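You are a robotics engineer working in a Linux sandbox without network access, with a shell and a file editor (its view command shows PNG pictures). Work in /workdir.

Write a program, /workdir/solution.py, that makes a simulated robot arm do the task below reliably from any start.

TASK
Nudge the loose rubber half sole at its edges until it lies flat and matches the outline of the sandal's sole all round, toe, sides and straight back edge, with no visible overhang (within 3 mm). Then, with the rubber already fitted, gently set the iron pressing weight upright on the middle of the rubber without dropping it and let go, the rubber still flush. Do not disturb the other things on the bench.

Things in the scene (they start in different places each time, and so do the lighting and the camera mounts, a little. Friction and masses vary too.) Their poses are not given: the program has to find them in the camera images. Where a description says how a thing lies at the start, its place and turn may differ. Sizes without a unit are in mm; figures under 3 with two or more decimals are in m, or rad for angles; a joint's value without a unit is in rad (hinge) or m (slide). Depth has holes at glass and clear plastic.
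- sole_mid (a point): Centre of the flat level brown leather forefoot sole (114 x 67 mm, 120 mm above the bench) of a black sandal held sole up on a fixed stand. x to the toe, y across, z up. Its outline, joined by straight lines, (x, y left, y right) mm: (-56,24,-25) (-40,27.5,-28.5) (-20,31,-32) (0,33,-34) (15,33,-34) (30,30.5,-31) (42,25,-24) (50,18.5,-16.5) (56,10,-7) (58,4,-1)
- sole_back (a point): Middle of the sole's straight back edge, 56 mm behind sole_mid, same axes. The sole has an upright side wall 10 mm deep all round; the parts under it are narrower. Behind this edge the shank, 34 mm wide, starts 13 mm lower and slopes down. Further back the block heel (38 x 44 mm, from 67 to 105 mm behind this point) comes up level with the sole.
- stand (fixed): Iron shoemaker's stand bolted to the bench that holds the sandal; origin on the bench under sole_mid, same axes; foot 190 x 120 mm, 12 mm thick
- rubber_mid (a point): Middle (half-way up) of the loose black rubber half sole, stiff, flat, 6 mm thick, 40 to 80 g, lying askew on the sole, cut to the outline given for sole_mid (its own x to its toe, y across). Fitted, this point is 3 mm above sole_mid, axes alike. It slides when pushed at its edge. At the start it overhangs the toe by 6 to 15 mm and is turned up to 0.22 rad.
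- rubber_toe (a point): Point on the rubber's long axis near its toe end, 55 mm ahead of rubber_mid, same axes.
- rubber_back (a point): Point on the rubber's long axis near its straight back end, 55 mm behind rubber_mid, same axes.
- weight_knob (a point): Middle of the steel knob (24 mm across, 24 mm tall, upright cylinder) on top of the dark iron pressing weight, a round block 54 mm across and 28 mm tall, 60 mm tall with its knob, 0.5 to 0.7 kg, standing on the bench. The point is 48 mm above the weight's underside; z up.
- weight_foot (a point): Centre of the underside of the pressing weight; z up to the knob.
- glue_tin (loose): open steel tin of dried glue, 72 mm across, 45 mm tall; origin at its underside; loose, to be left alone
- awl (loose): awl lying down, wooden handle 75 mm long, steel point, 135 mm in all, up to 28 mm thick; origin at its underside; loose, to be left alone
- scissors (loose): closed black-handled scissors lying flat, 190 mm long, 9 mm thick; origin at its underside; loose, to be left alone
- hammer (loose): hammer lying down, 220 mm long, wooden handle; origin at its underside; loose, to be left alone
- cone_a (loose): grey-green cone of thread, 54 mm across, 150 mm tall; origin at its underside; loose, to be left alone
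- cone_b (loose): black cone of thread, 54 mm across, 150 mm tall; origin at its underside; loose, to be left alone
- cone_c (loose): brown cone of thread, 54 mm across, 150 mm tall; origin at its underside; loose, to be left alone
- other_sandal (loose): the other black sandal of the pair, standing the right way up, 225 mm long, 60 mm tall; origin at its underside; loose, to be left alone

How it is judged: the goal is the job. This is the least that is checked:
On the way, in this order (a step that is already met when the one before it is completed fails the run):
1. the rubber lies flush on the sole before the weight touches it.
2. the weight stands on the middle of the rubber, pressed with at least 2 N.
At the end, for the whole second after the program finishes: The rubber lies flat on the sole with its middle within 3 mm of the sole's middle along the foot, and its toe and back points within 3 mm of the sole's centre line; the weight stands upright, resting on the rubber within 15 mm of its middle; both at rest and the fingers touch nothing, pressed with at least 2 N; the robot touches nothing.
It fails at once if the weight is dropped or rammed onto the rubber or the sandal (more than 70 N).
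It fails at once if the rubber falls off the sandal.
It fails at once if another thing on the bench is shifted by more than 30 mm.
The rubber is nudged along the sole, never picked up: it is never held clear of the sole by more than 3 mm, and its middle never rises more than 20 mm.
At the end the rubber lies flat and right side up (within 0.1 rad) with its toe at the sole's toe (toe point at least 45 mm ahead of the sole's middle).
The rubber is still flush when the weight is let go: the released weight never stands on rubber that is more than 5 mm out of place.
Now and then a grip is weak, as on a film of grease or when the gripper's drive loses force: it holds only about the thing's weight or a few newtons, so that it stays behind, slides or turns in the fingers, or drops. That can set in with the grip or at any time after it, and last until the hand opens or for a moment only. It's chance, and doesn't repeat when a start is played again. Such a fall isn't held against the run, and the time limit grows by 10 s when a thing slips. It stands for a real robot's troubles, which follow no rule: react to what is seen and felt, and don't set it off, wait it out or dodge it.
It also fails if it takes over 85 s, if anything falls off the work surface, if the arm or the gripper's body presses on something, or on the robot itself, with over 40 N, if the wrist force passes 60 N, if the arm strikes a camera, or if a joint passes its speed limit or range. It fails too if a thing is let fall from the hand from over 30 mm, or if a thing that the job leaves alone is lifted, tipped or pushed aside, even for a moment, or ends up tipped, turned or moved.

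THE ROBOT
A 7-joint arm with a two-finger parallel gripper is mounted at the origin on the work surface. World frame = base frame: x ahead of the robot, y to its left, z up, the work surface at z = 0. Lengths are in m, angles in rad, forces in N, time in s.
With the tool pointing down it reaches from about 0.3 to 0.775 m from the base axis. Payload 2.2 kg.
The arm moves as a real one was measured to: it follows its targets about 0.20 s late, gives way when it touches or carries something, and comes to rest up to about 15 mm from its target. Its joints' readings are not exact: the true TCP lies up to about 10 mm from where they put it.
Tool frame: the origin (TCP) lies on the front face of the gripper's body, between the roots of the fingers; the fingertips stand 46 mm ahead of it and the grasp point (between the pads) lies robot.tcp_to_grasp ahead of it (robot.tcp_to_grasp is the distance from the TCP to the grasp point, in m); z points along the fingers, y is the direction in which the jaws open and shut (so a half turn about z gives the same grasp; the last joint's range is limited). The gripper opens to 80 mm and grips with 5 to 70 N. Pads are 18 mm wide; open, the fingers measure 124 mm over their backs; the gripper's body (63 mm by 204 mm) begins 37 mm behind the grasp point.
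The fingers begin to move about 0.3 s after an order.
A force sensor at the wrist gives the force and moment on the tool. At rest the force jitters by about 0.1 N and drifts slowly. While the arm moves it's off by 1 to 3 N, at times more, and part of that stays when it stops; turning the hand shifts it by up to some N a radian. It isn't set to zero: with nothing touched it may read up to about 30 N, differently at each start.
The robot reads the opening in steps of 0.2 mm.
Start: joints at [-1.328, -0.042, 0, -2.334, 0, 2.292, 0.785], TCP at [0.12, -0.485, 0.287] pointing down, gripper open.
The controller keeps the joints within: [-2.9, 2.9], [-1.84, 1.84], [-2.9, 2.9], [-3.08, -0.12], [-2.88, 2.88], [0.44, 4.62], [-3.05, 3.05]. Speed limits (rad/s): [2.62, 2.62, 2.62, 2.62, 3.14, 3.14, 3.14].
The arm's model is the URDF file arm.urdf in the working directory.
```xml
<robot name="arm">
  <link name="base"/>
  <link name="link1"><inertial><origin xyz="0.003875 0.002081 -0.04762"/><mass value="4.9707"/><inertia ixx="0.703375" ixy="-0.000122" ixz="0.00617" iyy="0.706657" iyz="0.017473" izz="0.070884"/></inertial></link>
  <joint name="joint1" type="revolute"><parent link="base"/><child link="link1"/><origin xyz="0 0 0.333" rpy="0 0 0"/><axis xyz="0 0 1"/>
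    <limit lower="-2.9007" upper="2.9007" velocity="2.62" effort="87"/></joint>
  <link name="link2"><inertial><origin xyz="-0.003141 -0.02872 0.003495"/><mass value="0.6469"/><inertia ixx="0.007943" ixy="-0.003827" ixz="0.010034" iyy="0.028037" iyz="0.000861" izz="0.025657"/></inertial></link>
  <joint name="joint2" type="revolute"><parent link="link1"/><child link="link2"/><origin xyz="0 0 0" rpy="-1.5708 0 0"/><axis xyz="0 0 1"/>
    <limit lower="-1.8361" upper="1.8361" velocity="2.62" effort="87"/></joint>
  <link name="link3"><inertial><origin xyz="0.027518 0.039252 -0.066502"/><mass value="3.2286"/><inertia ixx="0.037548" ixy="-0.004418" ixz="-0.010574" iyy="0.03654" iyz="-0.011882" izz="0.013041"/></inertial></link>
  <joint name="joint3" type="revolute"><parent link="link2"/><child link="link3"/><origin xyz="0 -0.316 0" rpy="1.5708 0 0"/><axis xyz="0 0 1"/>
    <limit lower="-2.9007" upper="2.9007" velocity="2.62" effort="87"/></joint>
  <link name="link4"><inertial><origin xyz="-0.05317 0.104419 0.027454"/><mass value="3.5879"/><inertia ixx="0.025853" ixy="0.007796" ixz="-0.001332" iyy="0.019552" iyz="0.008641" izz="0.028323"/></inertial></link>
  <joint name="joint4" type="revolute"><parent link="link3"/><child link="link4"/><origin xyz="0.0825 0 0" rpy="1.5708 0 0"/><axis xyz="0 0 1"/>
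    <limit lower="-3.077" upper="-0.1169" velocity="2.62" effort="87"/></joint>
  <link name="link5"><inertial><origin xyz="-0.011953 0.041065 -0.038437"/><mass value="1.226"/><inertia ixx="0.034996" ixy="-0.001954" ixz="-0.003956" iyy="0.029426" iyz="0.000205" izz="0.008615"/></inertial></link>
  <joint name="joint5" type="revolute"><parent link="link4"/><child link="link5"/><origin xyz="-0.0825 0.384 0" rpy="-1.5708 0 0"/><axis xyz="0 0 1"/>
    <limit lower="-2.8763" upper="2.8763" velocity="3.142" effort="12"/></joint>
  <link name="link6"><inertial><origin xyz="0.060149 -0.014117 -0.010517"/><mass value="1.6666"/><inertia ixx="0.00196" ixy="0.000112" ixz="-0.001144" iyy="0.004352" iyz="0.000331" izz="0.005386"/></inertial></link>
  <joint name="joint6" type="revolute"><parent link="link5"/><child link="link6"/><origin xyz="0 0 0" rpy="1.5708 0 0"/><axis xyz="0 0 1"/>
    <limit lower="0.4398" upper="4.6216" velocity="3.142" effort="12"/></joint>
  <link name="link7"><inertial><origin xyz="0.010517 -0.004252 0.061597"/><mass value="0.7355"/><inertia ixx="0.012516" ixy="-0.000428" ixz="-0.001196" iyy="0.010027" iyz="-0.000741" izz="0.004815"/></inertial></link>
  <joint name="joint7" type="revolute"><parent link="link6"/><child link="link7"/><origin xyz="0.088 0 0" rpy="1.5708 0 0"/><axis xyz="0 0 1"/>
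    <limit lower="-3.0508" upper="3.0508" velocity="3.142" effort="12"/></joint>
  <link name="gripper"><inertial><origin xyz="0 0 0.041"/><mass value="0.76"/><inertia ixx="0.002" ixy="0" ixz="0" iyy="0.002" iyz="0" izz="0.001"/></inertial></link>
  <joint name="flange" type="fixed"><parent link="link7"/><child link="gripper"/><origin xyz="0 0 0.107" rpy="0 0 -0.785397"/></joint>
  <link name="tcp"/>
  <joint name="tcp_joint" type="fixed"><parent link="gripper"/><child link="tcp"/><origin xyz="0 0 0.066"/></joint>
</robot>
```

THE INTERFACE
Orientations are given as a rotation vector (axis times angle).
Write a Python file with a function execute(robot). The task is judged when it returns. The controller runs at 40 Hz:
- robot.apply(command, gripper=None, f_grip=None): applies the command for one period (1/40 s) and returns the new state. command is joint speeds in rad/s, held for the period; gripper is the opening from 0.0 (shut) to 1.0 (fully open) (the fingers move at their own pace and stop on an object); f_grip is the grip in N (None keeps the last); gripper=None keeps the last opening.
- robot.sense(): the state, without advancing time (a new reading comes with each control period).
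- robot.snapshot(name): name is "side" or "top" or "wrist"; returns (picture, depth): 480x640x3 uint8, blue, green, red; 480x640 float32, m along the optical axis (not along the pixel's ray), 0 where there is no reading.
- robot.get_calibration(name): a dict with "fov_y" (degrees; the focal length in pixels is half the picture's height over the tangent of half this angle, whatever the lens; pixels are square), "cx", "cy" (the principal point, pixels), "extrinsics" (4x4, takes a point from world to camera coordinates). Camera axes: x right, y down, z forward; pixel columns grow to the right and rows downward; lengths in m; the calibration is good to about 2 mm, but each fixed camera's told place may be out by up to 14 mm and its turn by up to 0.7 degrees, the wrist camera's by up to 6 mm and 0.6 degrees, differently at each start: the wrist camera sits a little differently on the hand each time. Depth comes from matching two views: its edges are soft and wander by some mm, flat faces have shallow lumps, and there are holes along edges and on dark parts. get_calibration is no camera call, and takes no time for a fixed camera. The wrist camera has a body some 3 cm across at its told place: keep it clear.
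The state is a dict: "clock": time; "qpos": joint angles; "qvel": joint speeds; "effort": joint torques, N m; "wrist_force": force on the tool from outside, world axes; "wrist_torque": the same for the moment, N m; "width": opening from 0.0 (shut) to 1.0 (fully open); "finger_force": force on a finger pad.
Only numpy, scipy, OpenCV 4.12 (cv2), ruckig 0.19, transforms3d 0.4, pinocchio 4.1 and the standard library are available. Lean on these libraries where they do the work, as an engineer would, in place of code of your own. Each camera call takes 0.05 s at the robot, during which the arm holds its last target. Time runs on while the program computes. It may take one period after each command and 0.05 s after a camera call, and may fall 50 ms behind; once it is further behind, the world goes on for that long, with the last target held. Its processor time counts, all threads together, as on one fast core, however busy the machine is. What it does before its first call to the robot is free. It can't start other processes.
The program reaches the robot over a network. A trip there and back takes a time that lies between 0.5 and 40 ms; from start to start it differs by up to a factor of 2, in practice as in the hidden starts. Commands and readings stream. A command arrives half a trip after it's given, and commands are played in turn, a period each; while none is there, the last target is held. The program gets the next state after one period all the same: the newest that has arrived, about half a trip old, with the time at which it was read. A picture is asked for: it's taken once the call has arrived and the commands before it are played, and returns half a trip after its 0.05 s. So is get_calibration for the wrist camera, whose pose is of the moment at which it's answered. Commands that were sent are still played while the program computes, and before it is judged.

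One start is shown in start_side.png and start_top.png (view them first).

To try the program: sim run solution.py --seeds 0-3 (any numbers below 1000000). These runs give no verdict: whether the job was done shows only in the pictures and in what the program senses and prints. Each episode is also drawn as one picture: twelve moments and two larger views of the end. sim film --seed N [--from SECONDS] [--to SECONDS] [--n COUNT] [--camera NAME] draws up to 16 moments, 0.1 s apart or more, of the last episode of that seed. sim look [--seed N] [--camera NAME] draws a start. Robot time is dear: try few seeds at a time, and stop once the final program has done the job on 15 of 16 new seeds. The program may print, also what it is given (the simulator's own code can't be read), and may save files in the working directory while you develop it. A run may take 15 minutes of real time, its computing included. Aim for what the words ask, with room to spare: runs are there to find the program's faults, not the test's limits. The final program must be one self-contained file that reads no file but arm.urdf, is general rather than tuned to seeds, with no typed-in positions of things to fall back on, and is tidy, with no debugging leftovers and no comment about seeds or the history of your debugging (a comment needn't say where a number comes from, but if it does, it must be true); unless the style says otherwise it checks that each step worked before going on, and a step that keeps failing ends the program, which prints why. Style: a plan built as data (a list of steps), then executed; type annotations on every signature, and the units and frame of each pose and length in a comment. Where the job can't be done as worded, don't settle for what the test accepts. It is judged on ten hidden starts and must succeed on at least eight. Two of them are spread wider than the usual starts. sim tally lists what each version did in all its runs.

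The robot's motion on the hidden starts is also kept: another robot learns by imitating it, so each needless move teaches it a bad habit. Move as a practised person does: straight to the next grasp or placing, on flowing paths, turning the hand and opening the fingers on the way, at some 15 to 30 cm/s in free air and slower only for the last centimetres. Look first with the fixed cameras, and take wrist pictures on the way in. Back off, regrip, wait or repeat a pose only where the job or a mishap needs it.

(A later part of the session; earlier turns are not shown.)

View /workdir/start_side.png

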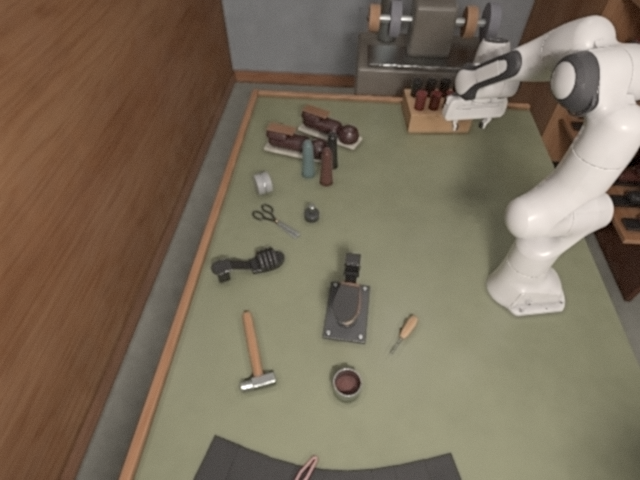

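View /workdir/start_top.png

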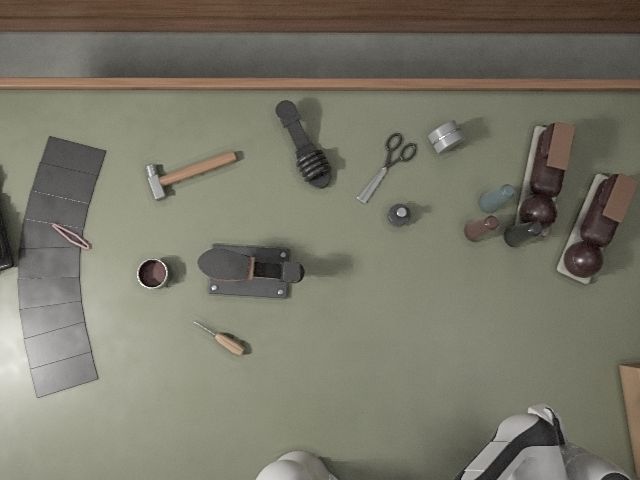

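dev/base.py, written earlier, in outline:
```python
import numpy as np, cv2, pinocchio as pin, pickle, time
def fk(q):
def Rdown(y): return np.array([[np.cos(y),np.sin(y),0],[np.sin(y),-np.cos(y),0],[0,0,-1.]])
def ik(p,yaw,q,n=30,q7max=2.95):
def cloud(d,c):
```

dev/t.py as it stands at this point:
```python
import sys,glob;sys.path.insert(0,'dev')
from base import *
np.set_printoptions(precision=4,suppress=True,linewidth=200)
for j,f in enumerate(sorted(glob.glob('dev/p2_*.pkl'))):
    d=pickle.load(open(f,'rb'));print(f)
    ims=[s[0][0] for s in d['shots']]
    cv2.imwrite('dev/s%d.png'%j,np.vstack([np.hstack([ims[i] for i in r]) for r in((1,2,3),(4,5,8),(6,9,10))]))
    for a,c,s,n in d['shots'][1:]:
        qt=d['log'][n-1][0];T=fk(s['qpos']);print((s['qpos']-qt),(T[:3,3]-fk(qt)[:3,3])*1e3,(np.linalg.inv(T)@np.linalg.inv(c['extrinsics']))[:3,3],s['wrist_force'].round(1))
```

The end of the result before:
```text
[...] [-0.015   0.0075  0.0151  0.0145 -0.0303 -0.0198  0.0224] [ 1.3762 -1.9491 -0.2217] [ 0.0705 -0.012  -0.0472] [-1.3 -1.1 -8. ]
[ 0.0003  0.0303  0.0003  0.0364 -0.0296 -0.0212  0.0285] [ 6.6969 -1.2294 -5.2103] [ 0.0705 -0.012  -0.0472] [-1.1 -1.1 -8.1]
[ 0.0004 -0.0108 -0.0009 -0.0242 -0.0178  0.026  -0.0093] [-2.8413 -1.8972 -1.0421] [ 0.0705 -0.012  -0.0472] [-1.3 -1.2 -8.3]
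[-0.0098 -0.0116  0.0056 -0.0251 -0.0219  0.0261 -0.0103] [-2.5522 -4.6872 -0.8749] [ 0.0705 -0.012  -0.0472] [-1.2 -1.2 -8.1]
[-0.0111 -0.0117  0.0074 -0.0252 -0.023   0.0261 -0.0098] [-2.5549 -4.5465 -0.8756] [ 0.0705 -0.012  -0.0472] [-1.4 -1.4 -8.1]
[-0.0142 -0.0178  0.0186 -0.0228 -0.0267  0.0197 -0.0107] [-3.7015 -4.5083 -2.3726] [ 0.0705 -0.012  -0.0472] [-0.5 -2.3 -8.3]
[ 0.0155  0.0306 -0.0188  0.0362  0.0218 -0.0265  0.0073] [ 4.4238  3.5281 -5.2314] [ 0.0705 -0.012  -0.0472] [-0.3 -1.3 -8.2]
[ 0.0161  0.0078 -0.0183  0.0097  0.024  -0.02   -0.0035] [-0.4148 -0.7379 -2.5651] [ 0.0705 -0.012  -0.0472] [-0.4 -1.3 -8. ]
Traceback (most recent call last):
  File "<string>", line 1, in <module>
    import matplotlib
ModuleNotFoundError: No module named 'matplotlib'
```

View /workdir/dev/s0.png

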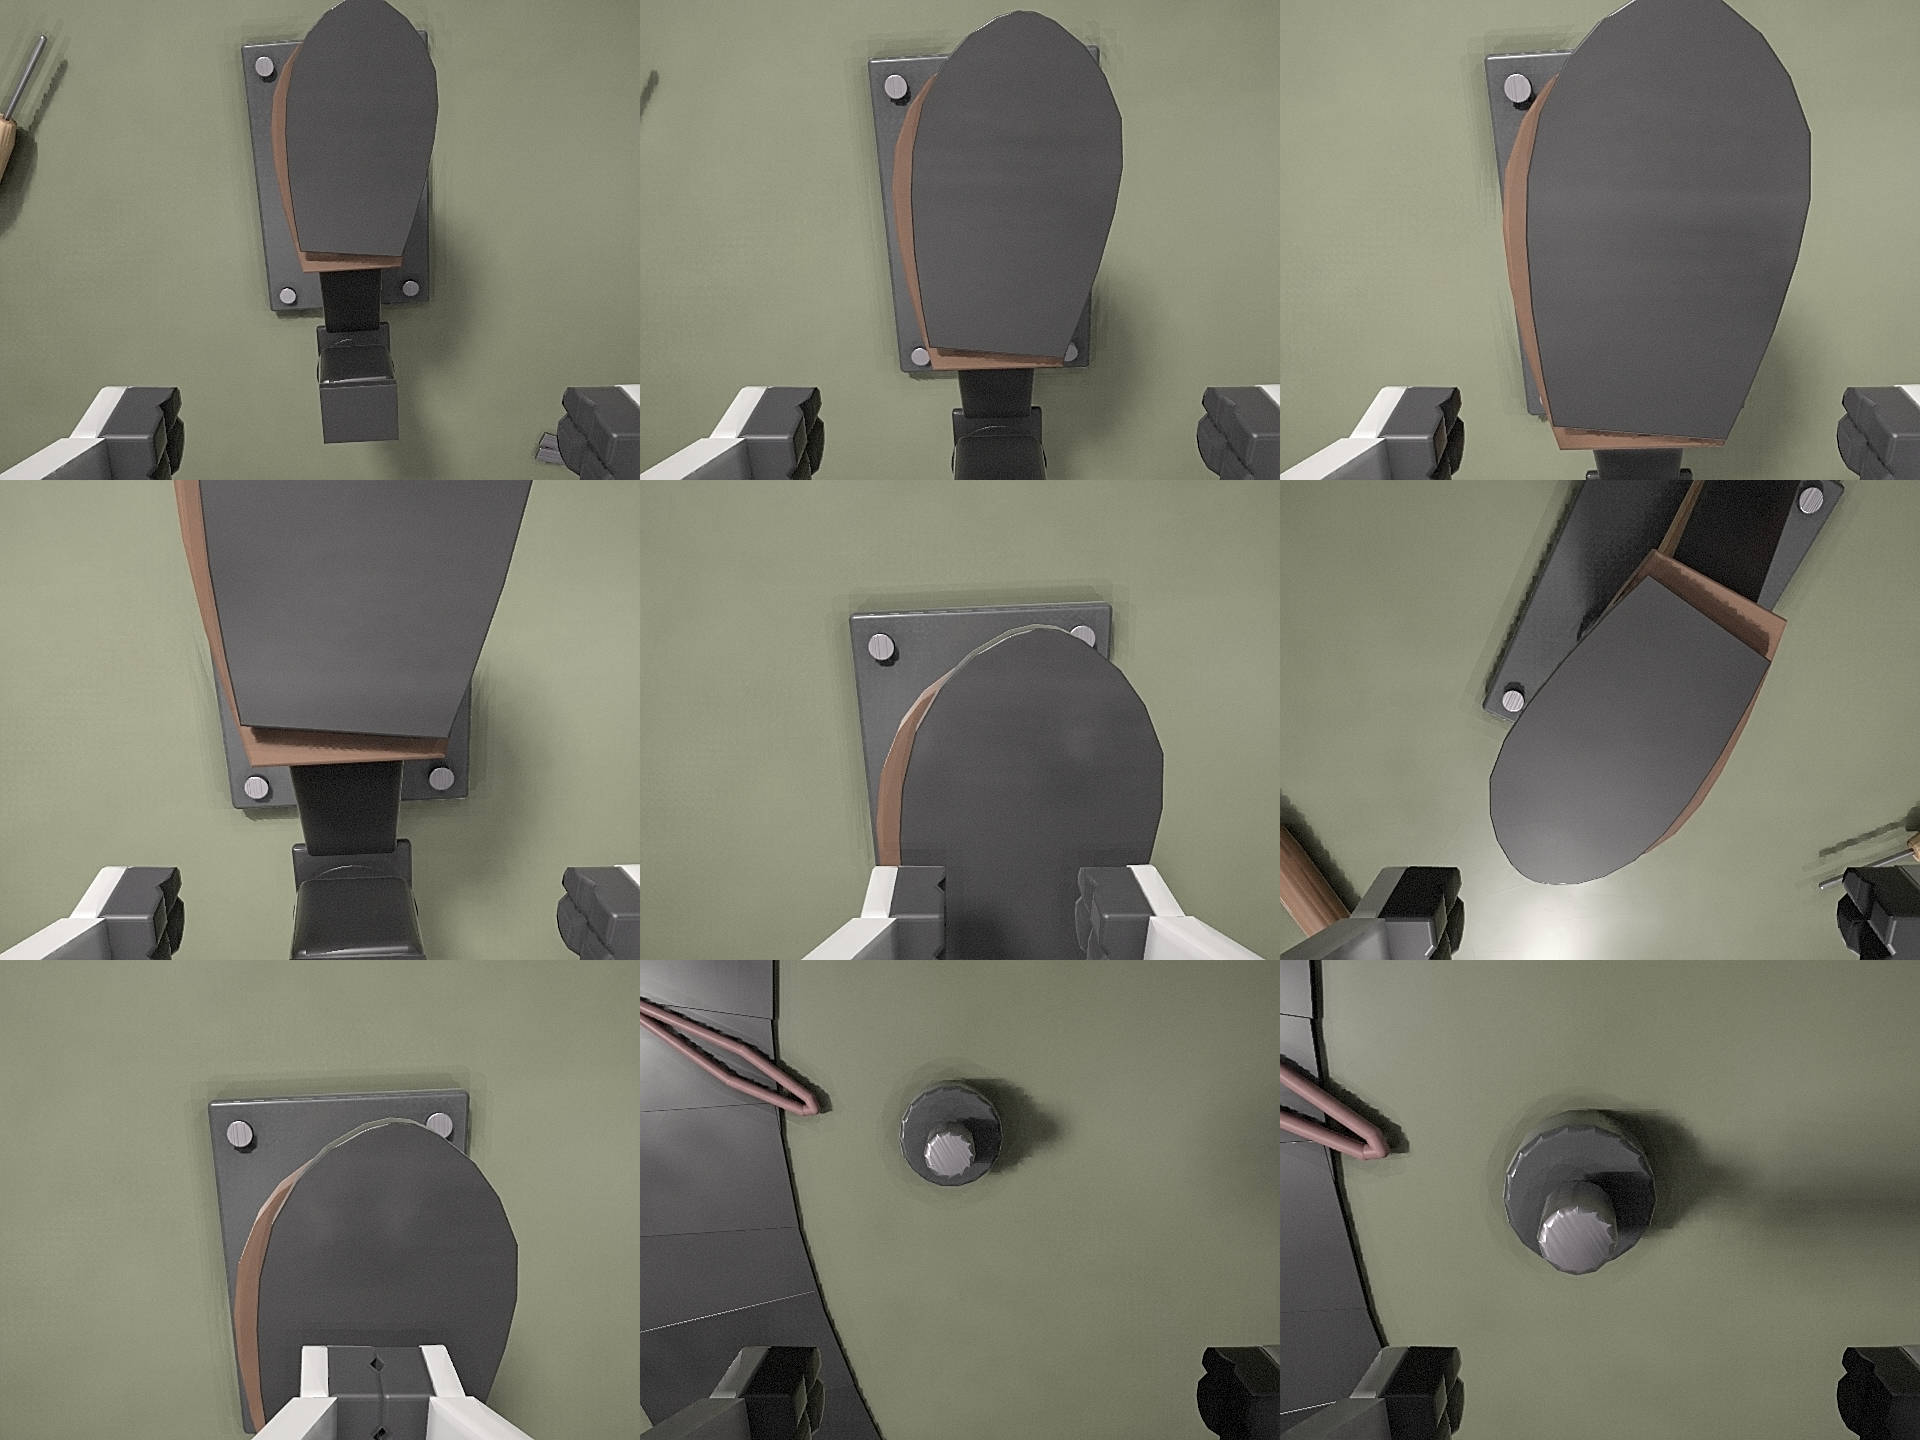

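```bash
cd /workdir; cat > dev/plot.py <<'E'
import numpy as np,cv2
def plot(panels,fn,W=1600,Hh=170,t=None):
    out=[]
    for name,ys in panels:
        im=np.full((Hh,W,3),255,'u1');ys=[np.asarray(y,float) for y in ys]
        lo=min(y.min() for y in ys);hi=max(y.max() for y in ys)+1e-9
        tt=np.arange(len(ys[0]))*.025 if t is None else np.asarray(t)
        X=lambda a:(a-tt[0])/(tt[-1]-tt[0])*(W-1)
        for s in range(int(tt[0])+1,int(tt[-1])+1):
            cv2.line(im,(int(X(s)),0),(int(X(s)),Hh),(225,225,225));cv2.putText(im,str(s),(int(X(s)),Hh-3),0,.35,(0,0,0))
        y0=int((hi)/(hi-lo)*(Hh-10)+5);cv2.line(im,(0,y0),(W,y0),(180,180,180))
        for y,c in zip(ys,[(0,0,220),(0,150,0),(220,0,0),(0,0,0)]):
            cv2.polylines(im,[np.c_[X(tt),(hi-y)/(hi-lo)*(Hh-10)+5].astype('i4')],False,c,1,cv2.LINE_AA)
        cv2.putText(im,'%s [%.4f %.4f]'%(name,lo,hi),(3,14),0,.5,(0,0,0));im[-1]=0;out.append(im)
    cv2.imwrite(fn,np.vstack(out))
E
cat > dev/t.py <<'E'
import sys,glob;sys.path.insert(0,'dev')
from base import *
from plot import plot
fs=sorted(glob.glob('dev/p2_*.pkl'))
d=pickle.load(open(fs[0],'rb'));L=d['log']
qt=np.array([l[0] for l in L]);q=np.array([l[1]['qpos'] for l in L]);v=np.array([l[1]['qvel'] for l in L]);t=[l[1]['clock'] for l in L]
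vt=np.gradient(qt,axis=0)/DT
plot([('j%d'%(j+1),[np.clip(qt[:,j]-q[:,j],-.08,.08),np.clip(vt[:,j]*.2,-.08,.08),np.clip(v[:,j]*.2,-.08,.08)]) for j in range(7)]+[('w',[[l[1]['width'] for l in L]])],'dev/a.png',t=t)
print(np.diff(t)[:30])
rows=[]
for f in fs:
    d=pickle.load(open(f,'rb'));r=[]
    for i in(1,2,10):
        (im,dp),c,s,n=d['shots'][i];z=cloud(dp,c)[...,2];lo,hi=(.10,.14) if i<5 else(-.01,.07)
        h=cv2.applyColorMap(np.clip((z-lo)/(hi-lo)*255,0,255).astype('u1'),cv2.COLORMAP_TURBO); h[dp==0]=255
        r.append(cv2.addWeighted(h,.5,im,.7,0))
    rows.append(np.hstack(r))
cv2.imwrite('dev/b.png',np.vstack(rows))
E
python3 dev/t.py
```

View /workdir/dev/a.png

View /workdir/dev/b.png

View /workdir/dev/s1.png

```text
[0.025 0.025 0.025 0.025 0.025 0.025 0.025 0.025 0.025 0.025 0.025 0.025
 0.025 0.025 0.025 0.025 0.025 0.025 0.025 0.025 0.025 0.025 0.025 0.025
 0.025 0.025 0.025 0.025 0.025 0.025]
```

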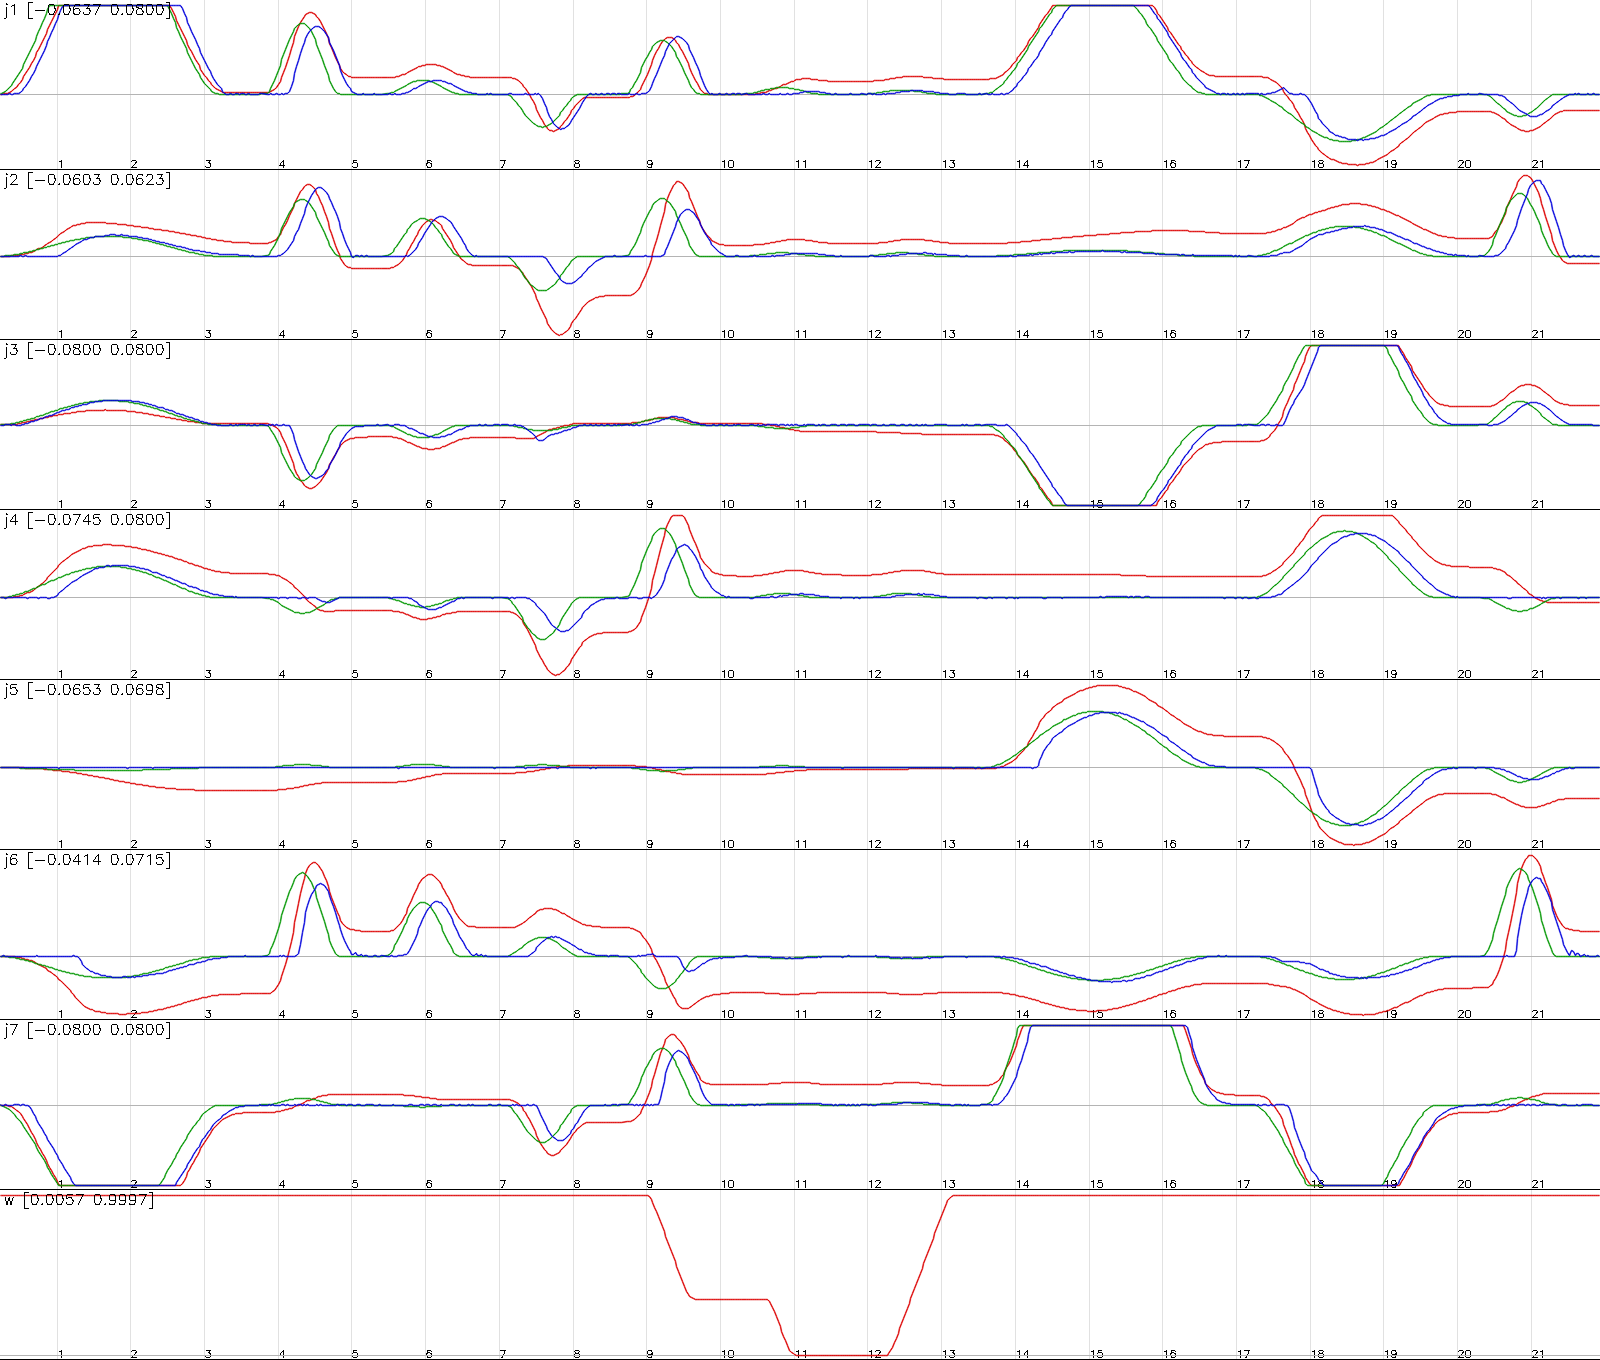

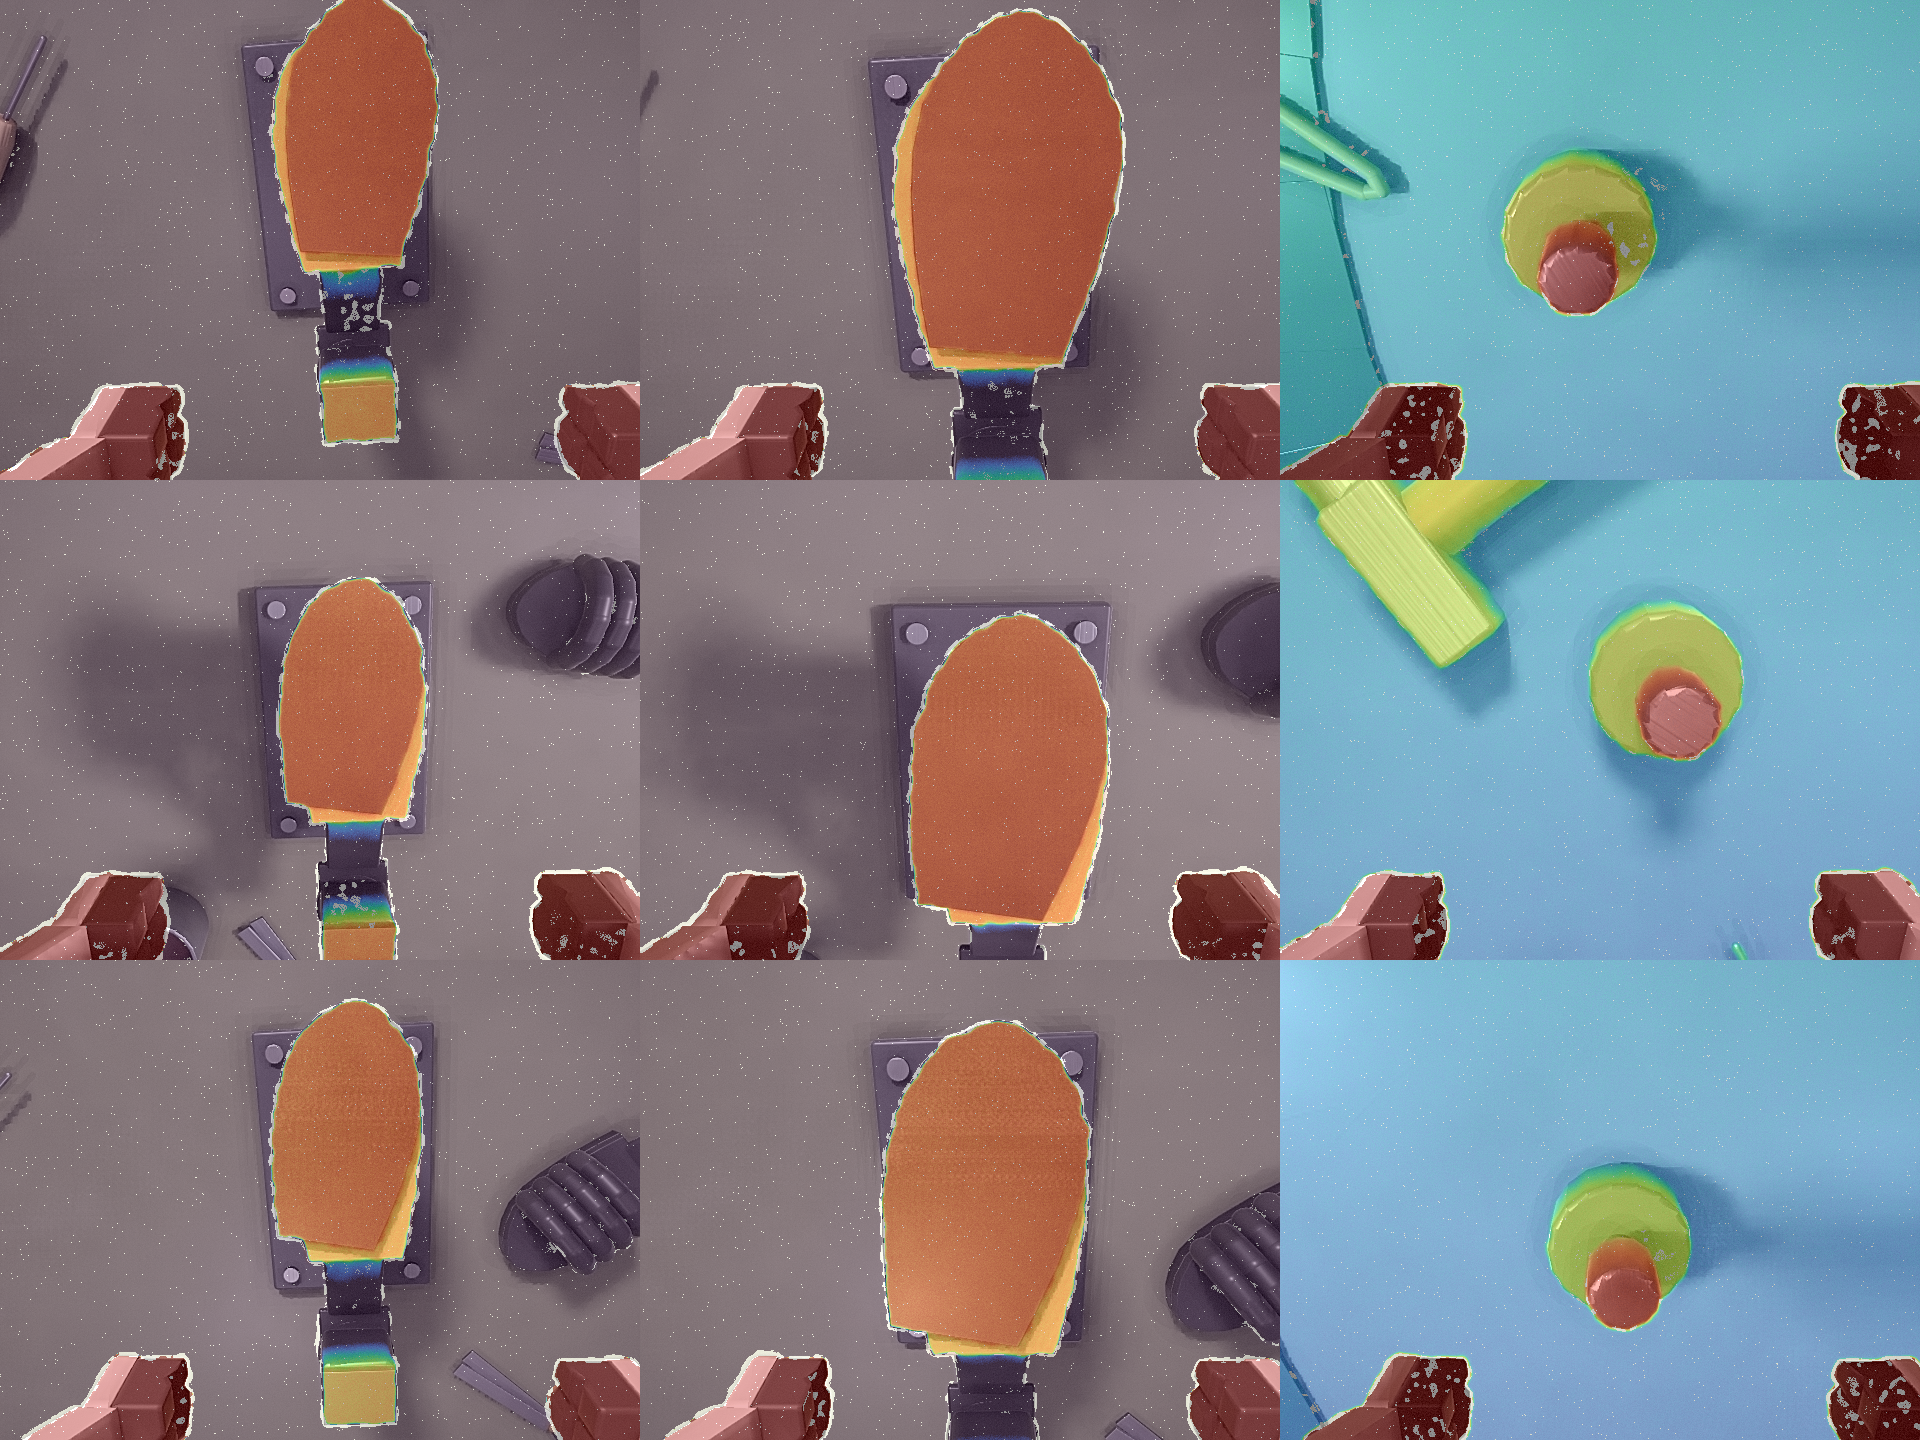

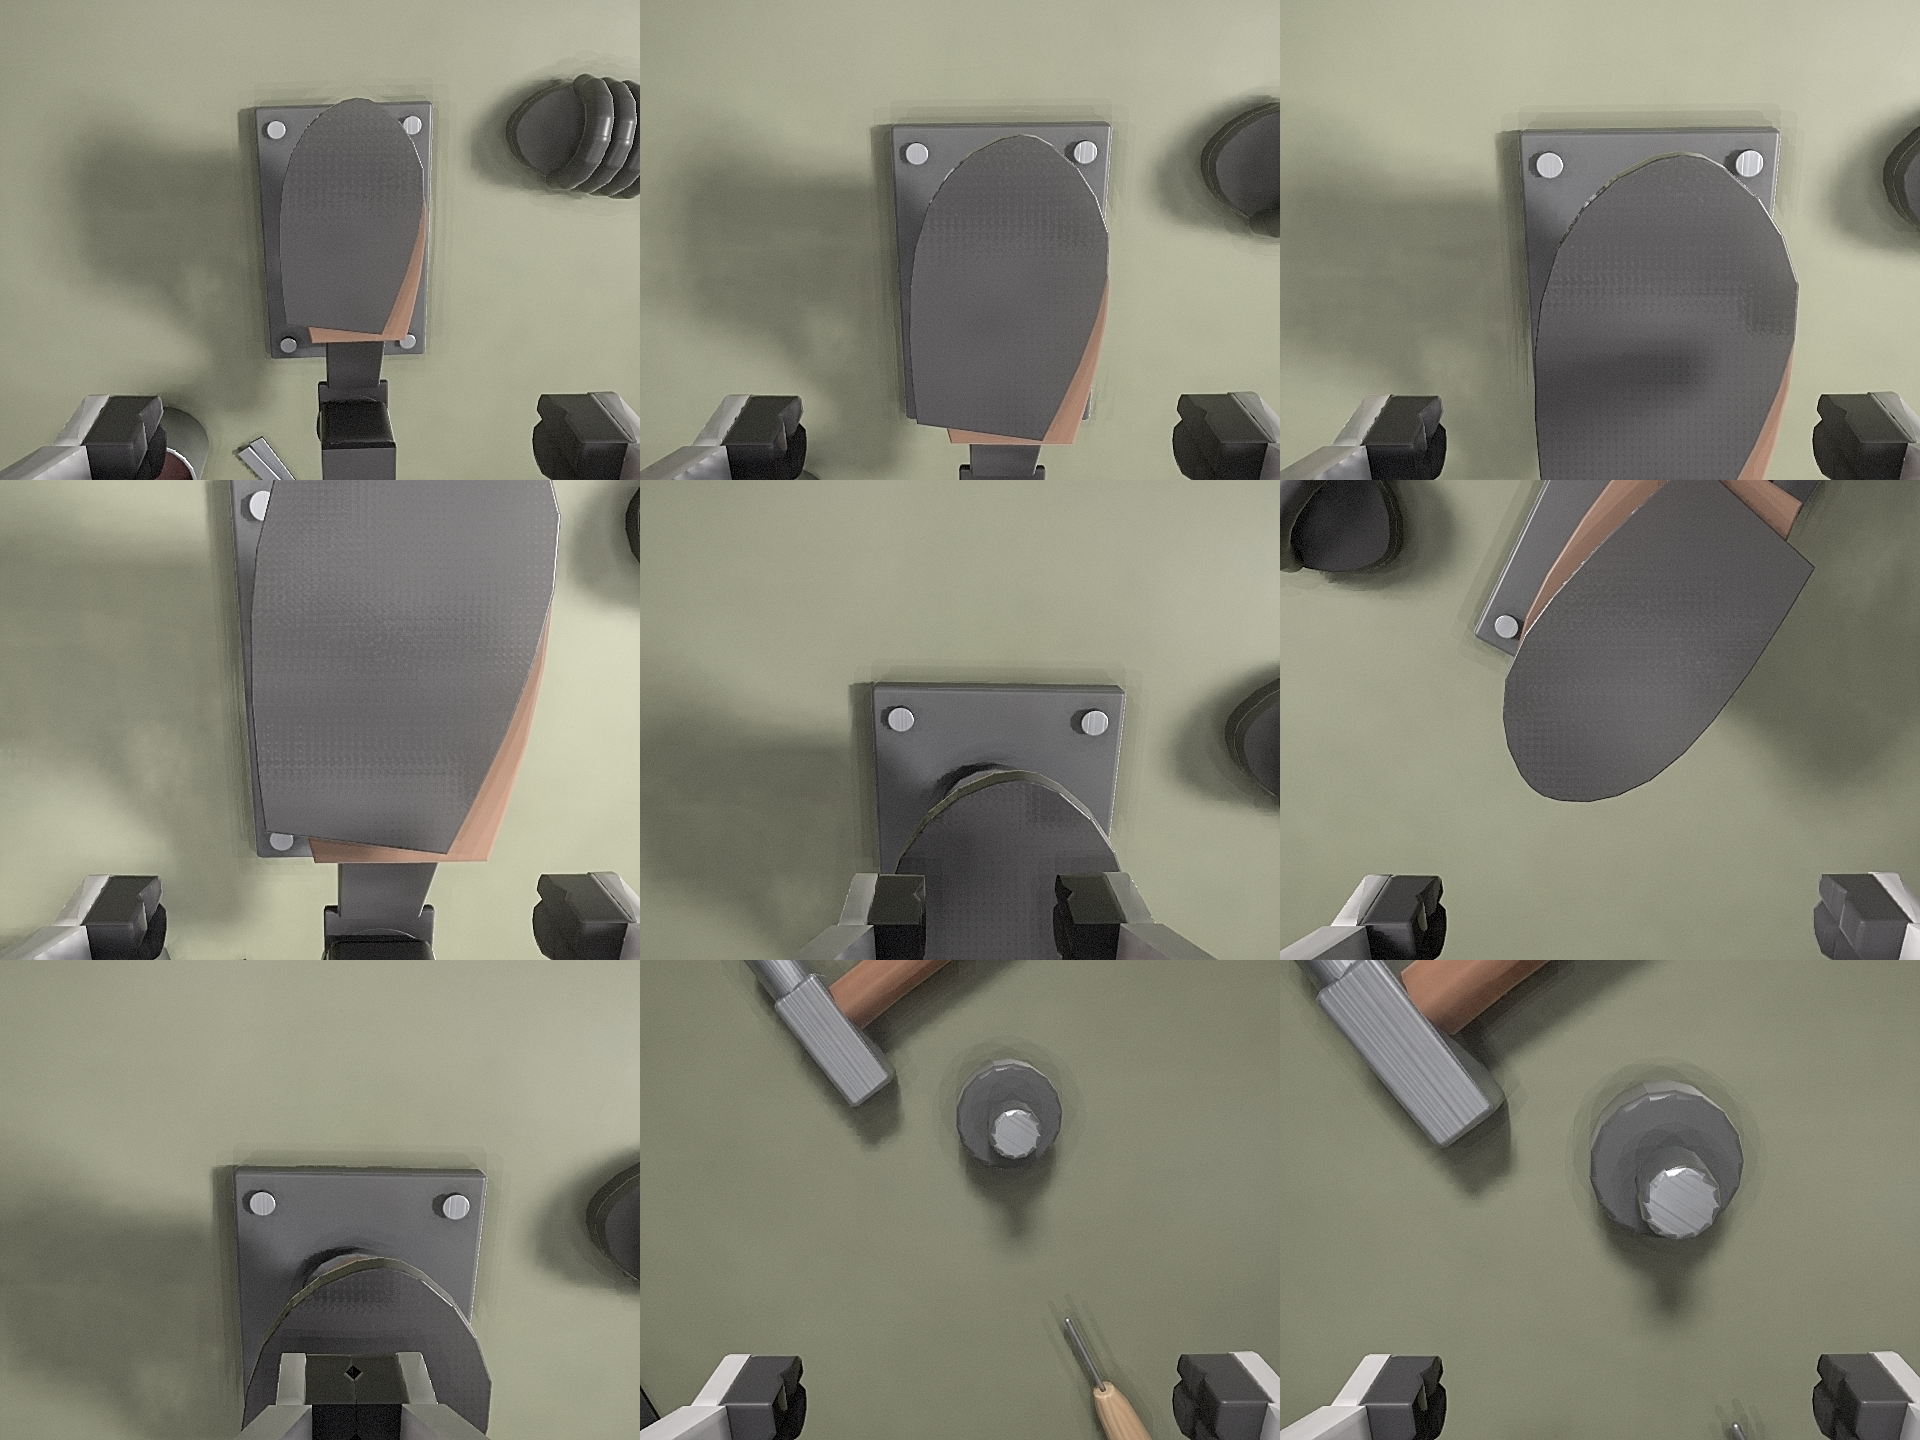

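```bash
cd /workdir; cat > dev/id.py <<'E'
import sys,glob;sys.path.insert(0,'dev')
from base import *
from plot import plot
from scipy.optimize import least_squares
from scipy.signal import savgol_filter as sg
np.set_printoptions(precision=3,suppress=True,linewidth=200)
R=[]
for f in sorted(glob.glob('dev/p2_*.pkl')):
    L=pickle.load(open(f,'rb'))['log']
    qt=np.array([l[0] for l in L]);q=np.array([l[1]['qpos'] for l in L]);v=np.array([l[1]['qvel'] for l in L]);ef=np.array([l[1]['effort'] for l in L])
    a=sg(v,7,2,deriv=1,delta=DT,axis=0)
    g=np.array([pin.computeGeneralizedGravity(M,D,x).copy() for x in q])
    dyn=np.array([pin.rnea(M,D,*x).copy() for x in zip(q,v,a)])-g
    J=np.array([pin.computeFrameJacobian(M,D,x,F,pin.LOCAL_WORLD_ALIGNED).copy() for x in q])
    R.append((qt,q,v,ef-g,dyn,J,a))
qt,q,v,u,dyn,J,a=R[0]
plot([('j%d'%(j+1),[u[:,j],dyn[:,j],np.clip(v[:,j]*5,-1,1)]) for j in range(7)],'dev/a.png')
qt,q,v,u,dyn,J,a=[np.concatenate(x) for x in zip(*R)]
for lag in(0,1,2,3):
  e=np.roll(qt,lag,0)-q
  def res(p):
    kq=p[:7];kx=np.repeat(p[7:9],3);dq=p[9:16];dx=np.repeat(p[16:18],3)
    t=kq*e-dq*v+np.einsum('nij,ni->nj',J,kx*np.einsum('nij,nj->ni',J,e)-dx*np.einsum('nij,nj->ni',J,v))
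    r=t-p[18:25]*np.sign(v)-p[25:32]-dyn-p[32]*a
    return np.r_[(r*(abs(v)>.012))[5:].ravel(),100*(p[0]-40)]
  s=least_squares(res,np.r_[40,30,50,25,35,25,10,400,15,4,6,5,5,3,2,1,37,2,np.ones(7)*.5,np.zeros(7),.1],loss='soft_l1',f_scale=.1)
  p=s.x;print(lag,s.cost,'\n',p[:9],p[9:18],'\n',p[18:25],p[25:])
E
python3 dev/id.py
```

View /workdir/dev/a.png

```text
0 35.71881677839212 
 [ 40.     25.14   24.283  10.314  21.475  18.067  10.486 202.006   6.403] [ 7.338  5.503  5.027  4.192  3.943  3.223  2.17  30.05   1.195] 
 [0.61  0.837 0.317 0.416 0.692 0.367 0.264] [ 0.18  -0.616  0.21   0.179  0.083  0.048 -0.029  0.26 ]
1 31.067545283644037 
 [ 40.     27.364  28.193  13.457  24.069  17.495   8.587 247.609   9.272] [ 6.384  6.097  5.061  4.733  3.827  2.812  1.593 31.652  1.528] 
 [0.614 0.932 0.366 0.529 0.818 0.352 0.289] [ 0.206 -0.753  0.231  0.2    0.095  0.065 -0.019  0.179]
2 32.24246121438172 
 [ 40.     30.739  31.733  17.366  27.685  15.903   7.34  302.818  12.941] [ 5.418  6.968  4.8    5.246  3.712  2.245  1.205 32.244  1.837] 
 [0.625 1.061 0.421 0.664 0.989 0.319 0.337] [ 0.238 -0.935  0.257  0.223  0.11   0.087 -0.011  0.095]
3 44.02537494034174 
 [ 40.     36.194  33.069  21.095  24.637  13.243   7.059 357.887  15.298] [ 4.39   8.099  4.057  5.517  2.753  1.613  1.025 30.406  1.78 ] 
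 [0.658 1.204 0.447 0.809 0.978 0.245 0.375] [ 0.269 -1.14   0.275  0.243  0.113  0.109 -0.014 -0.003]
```

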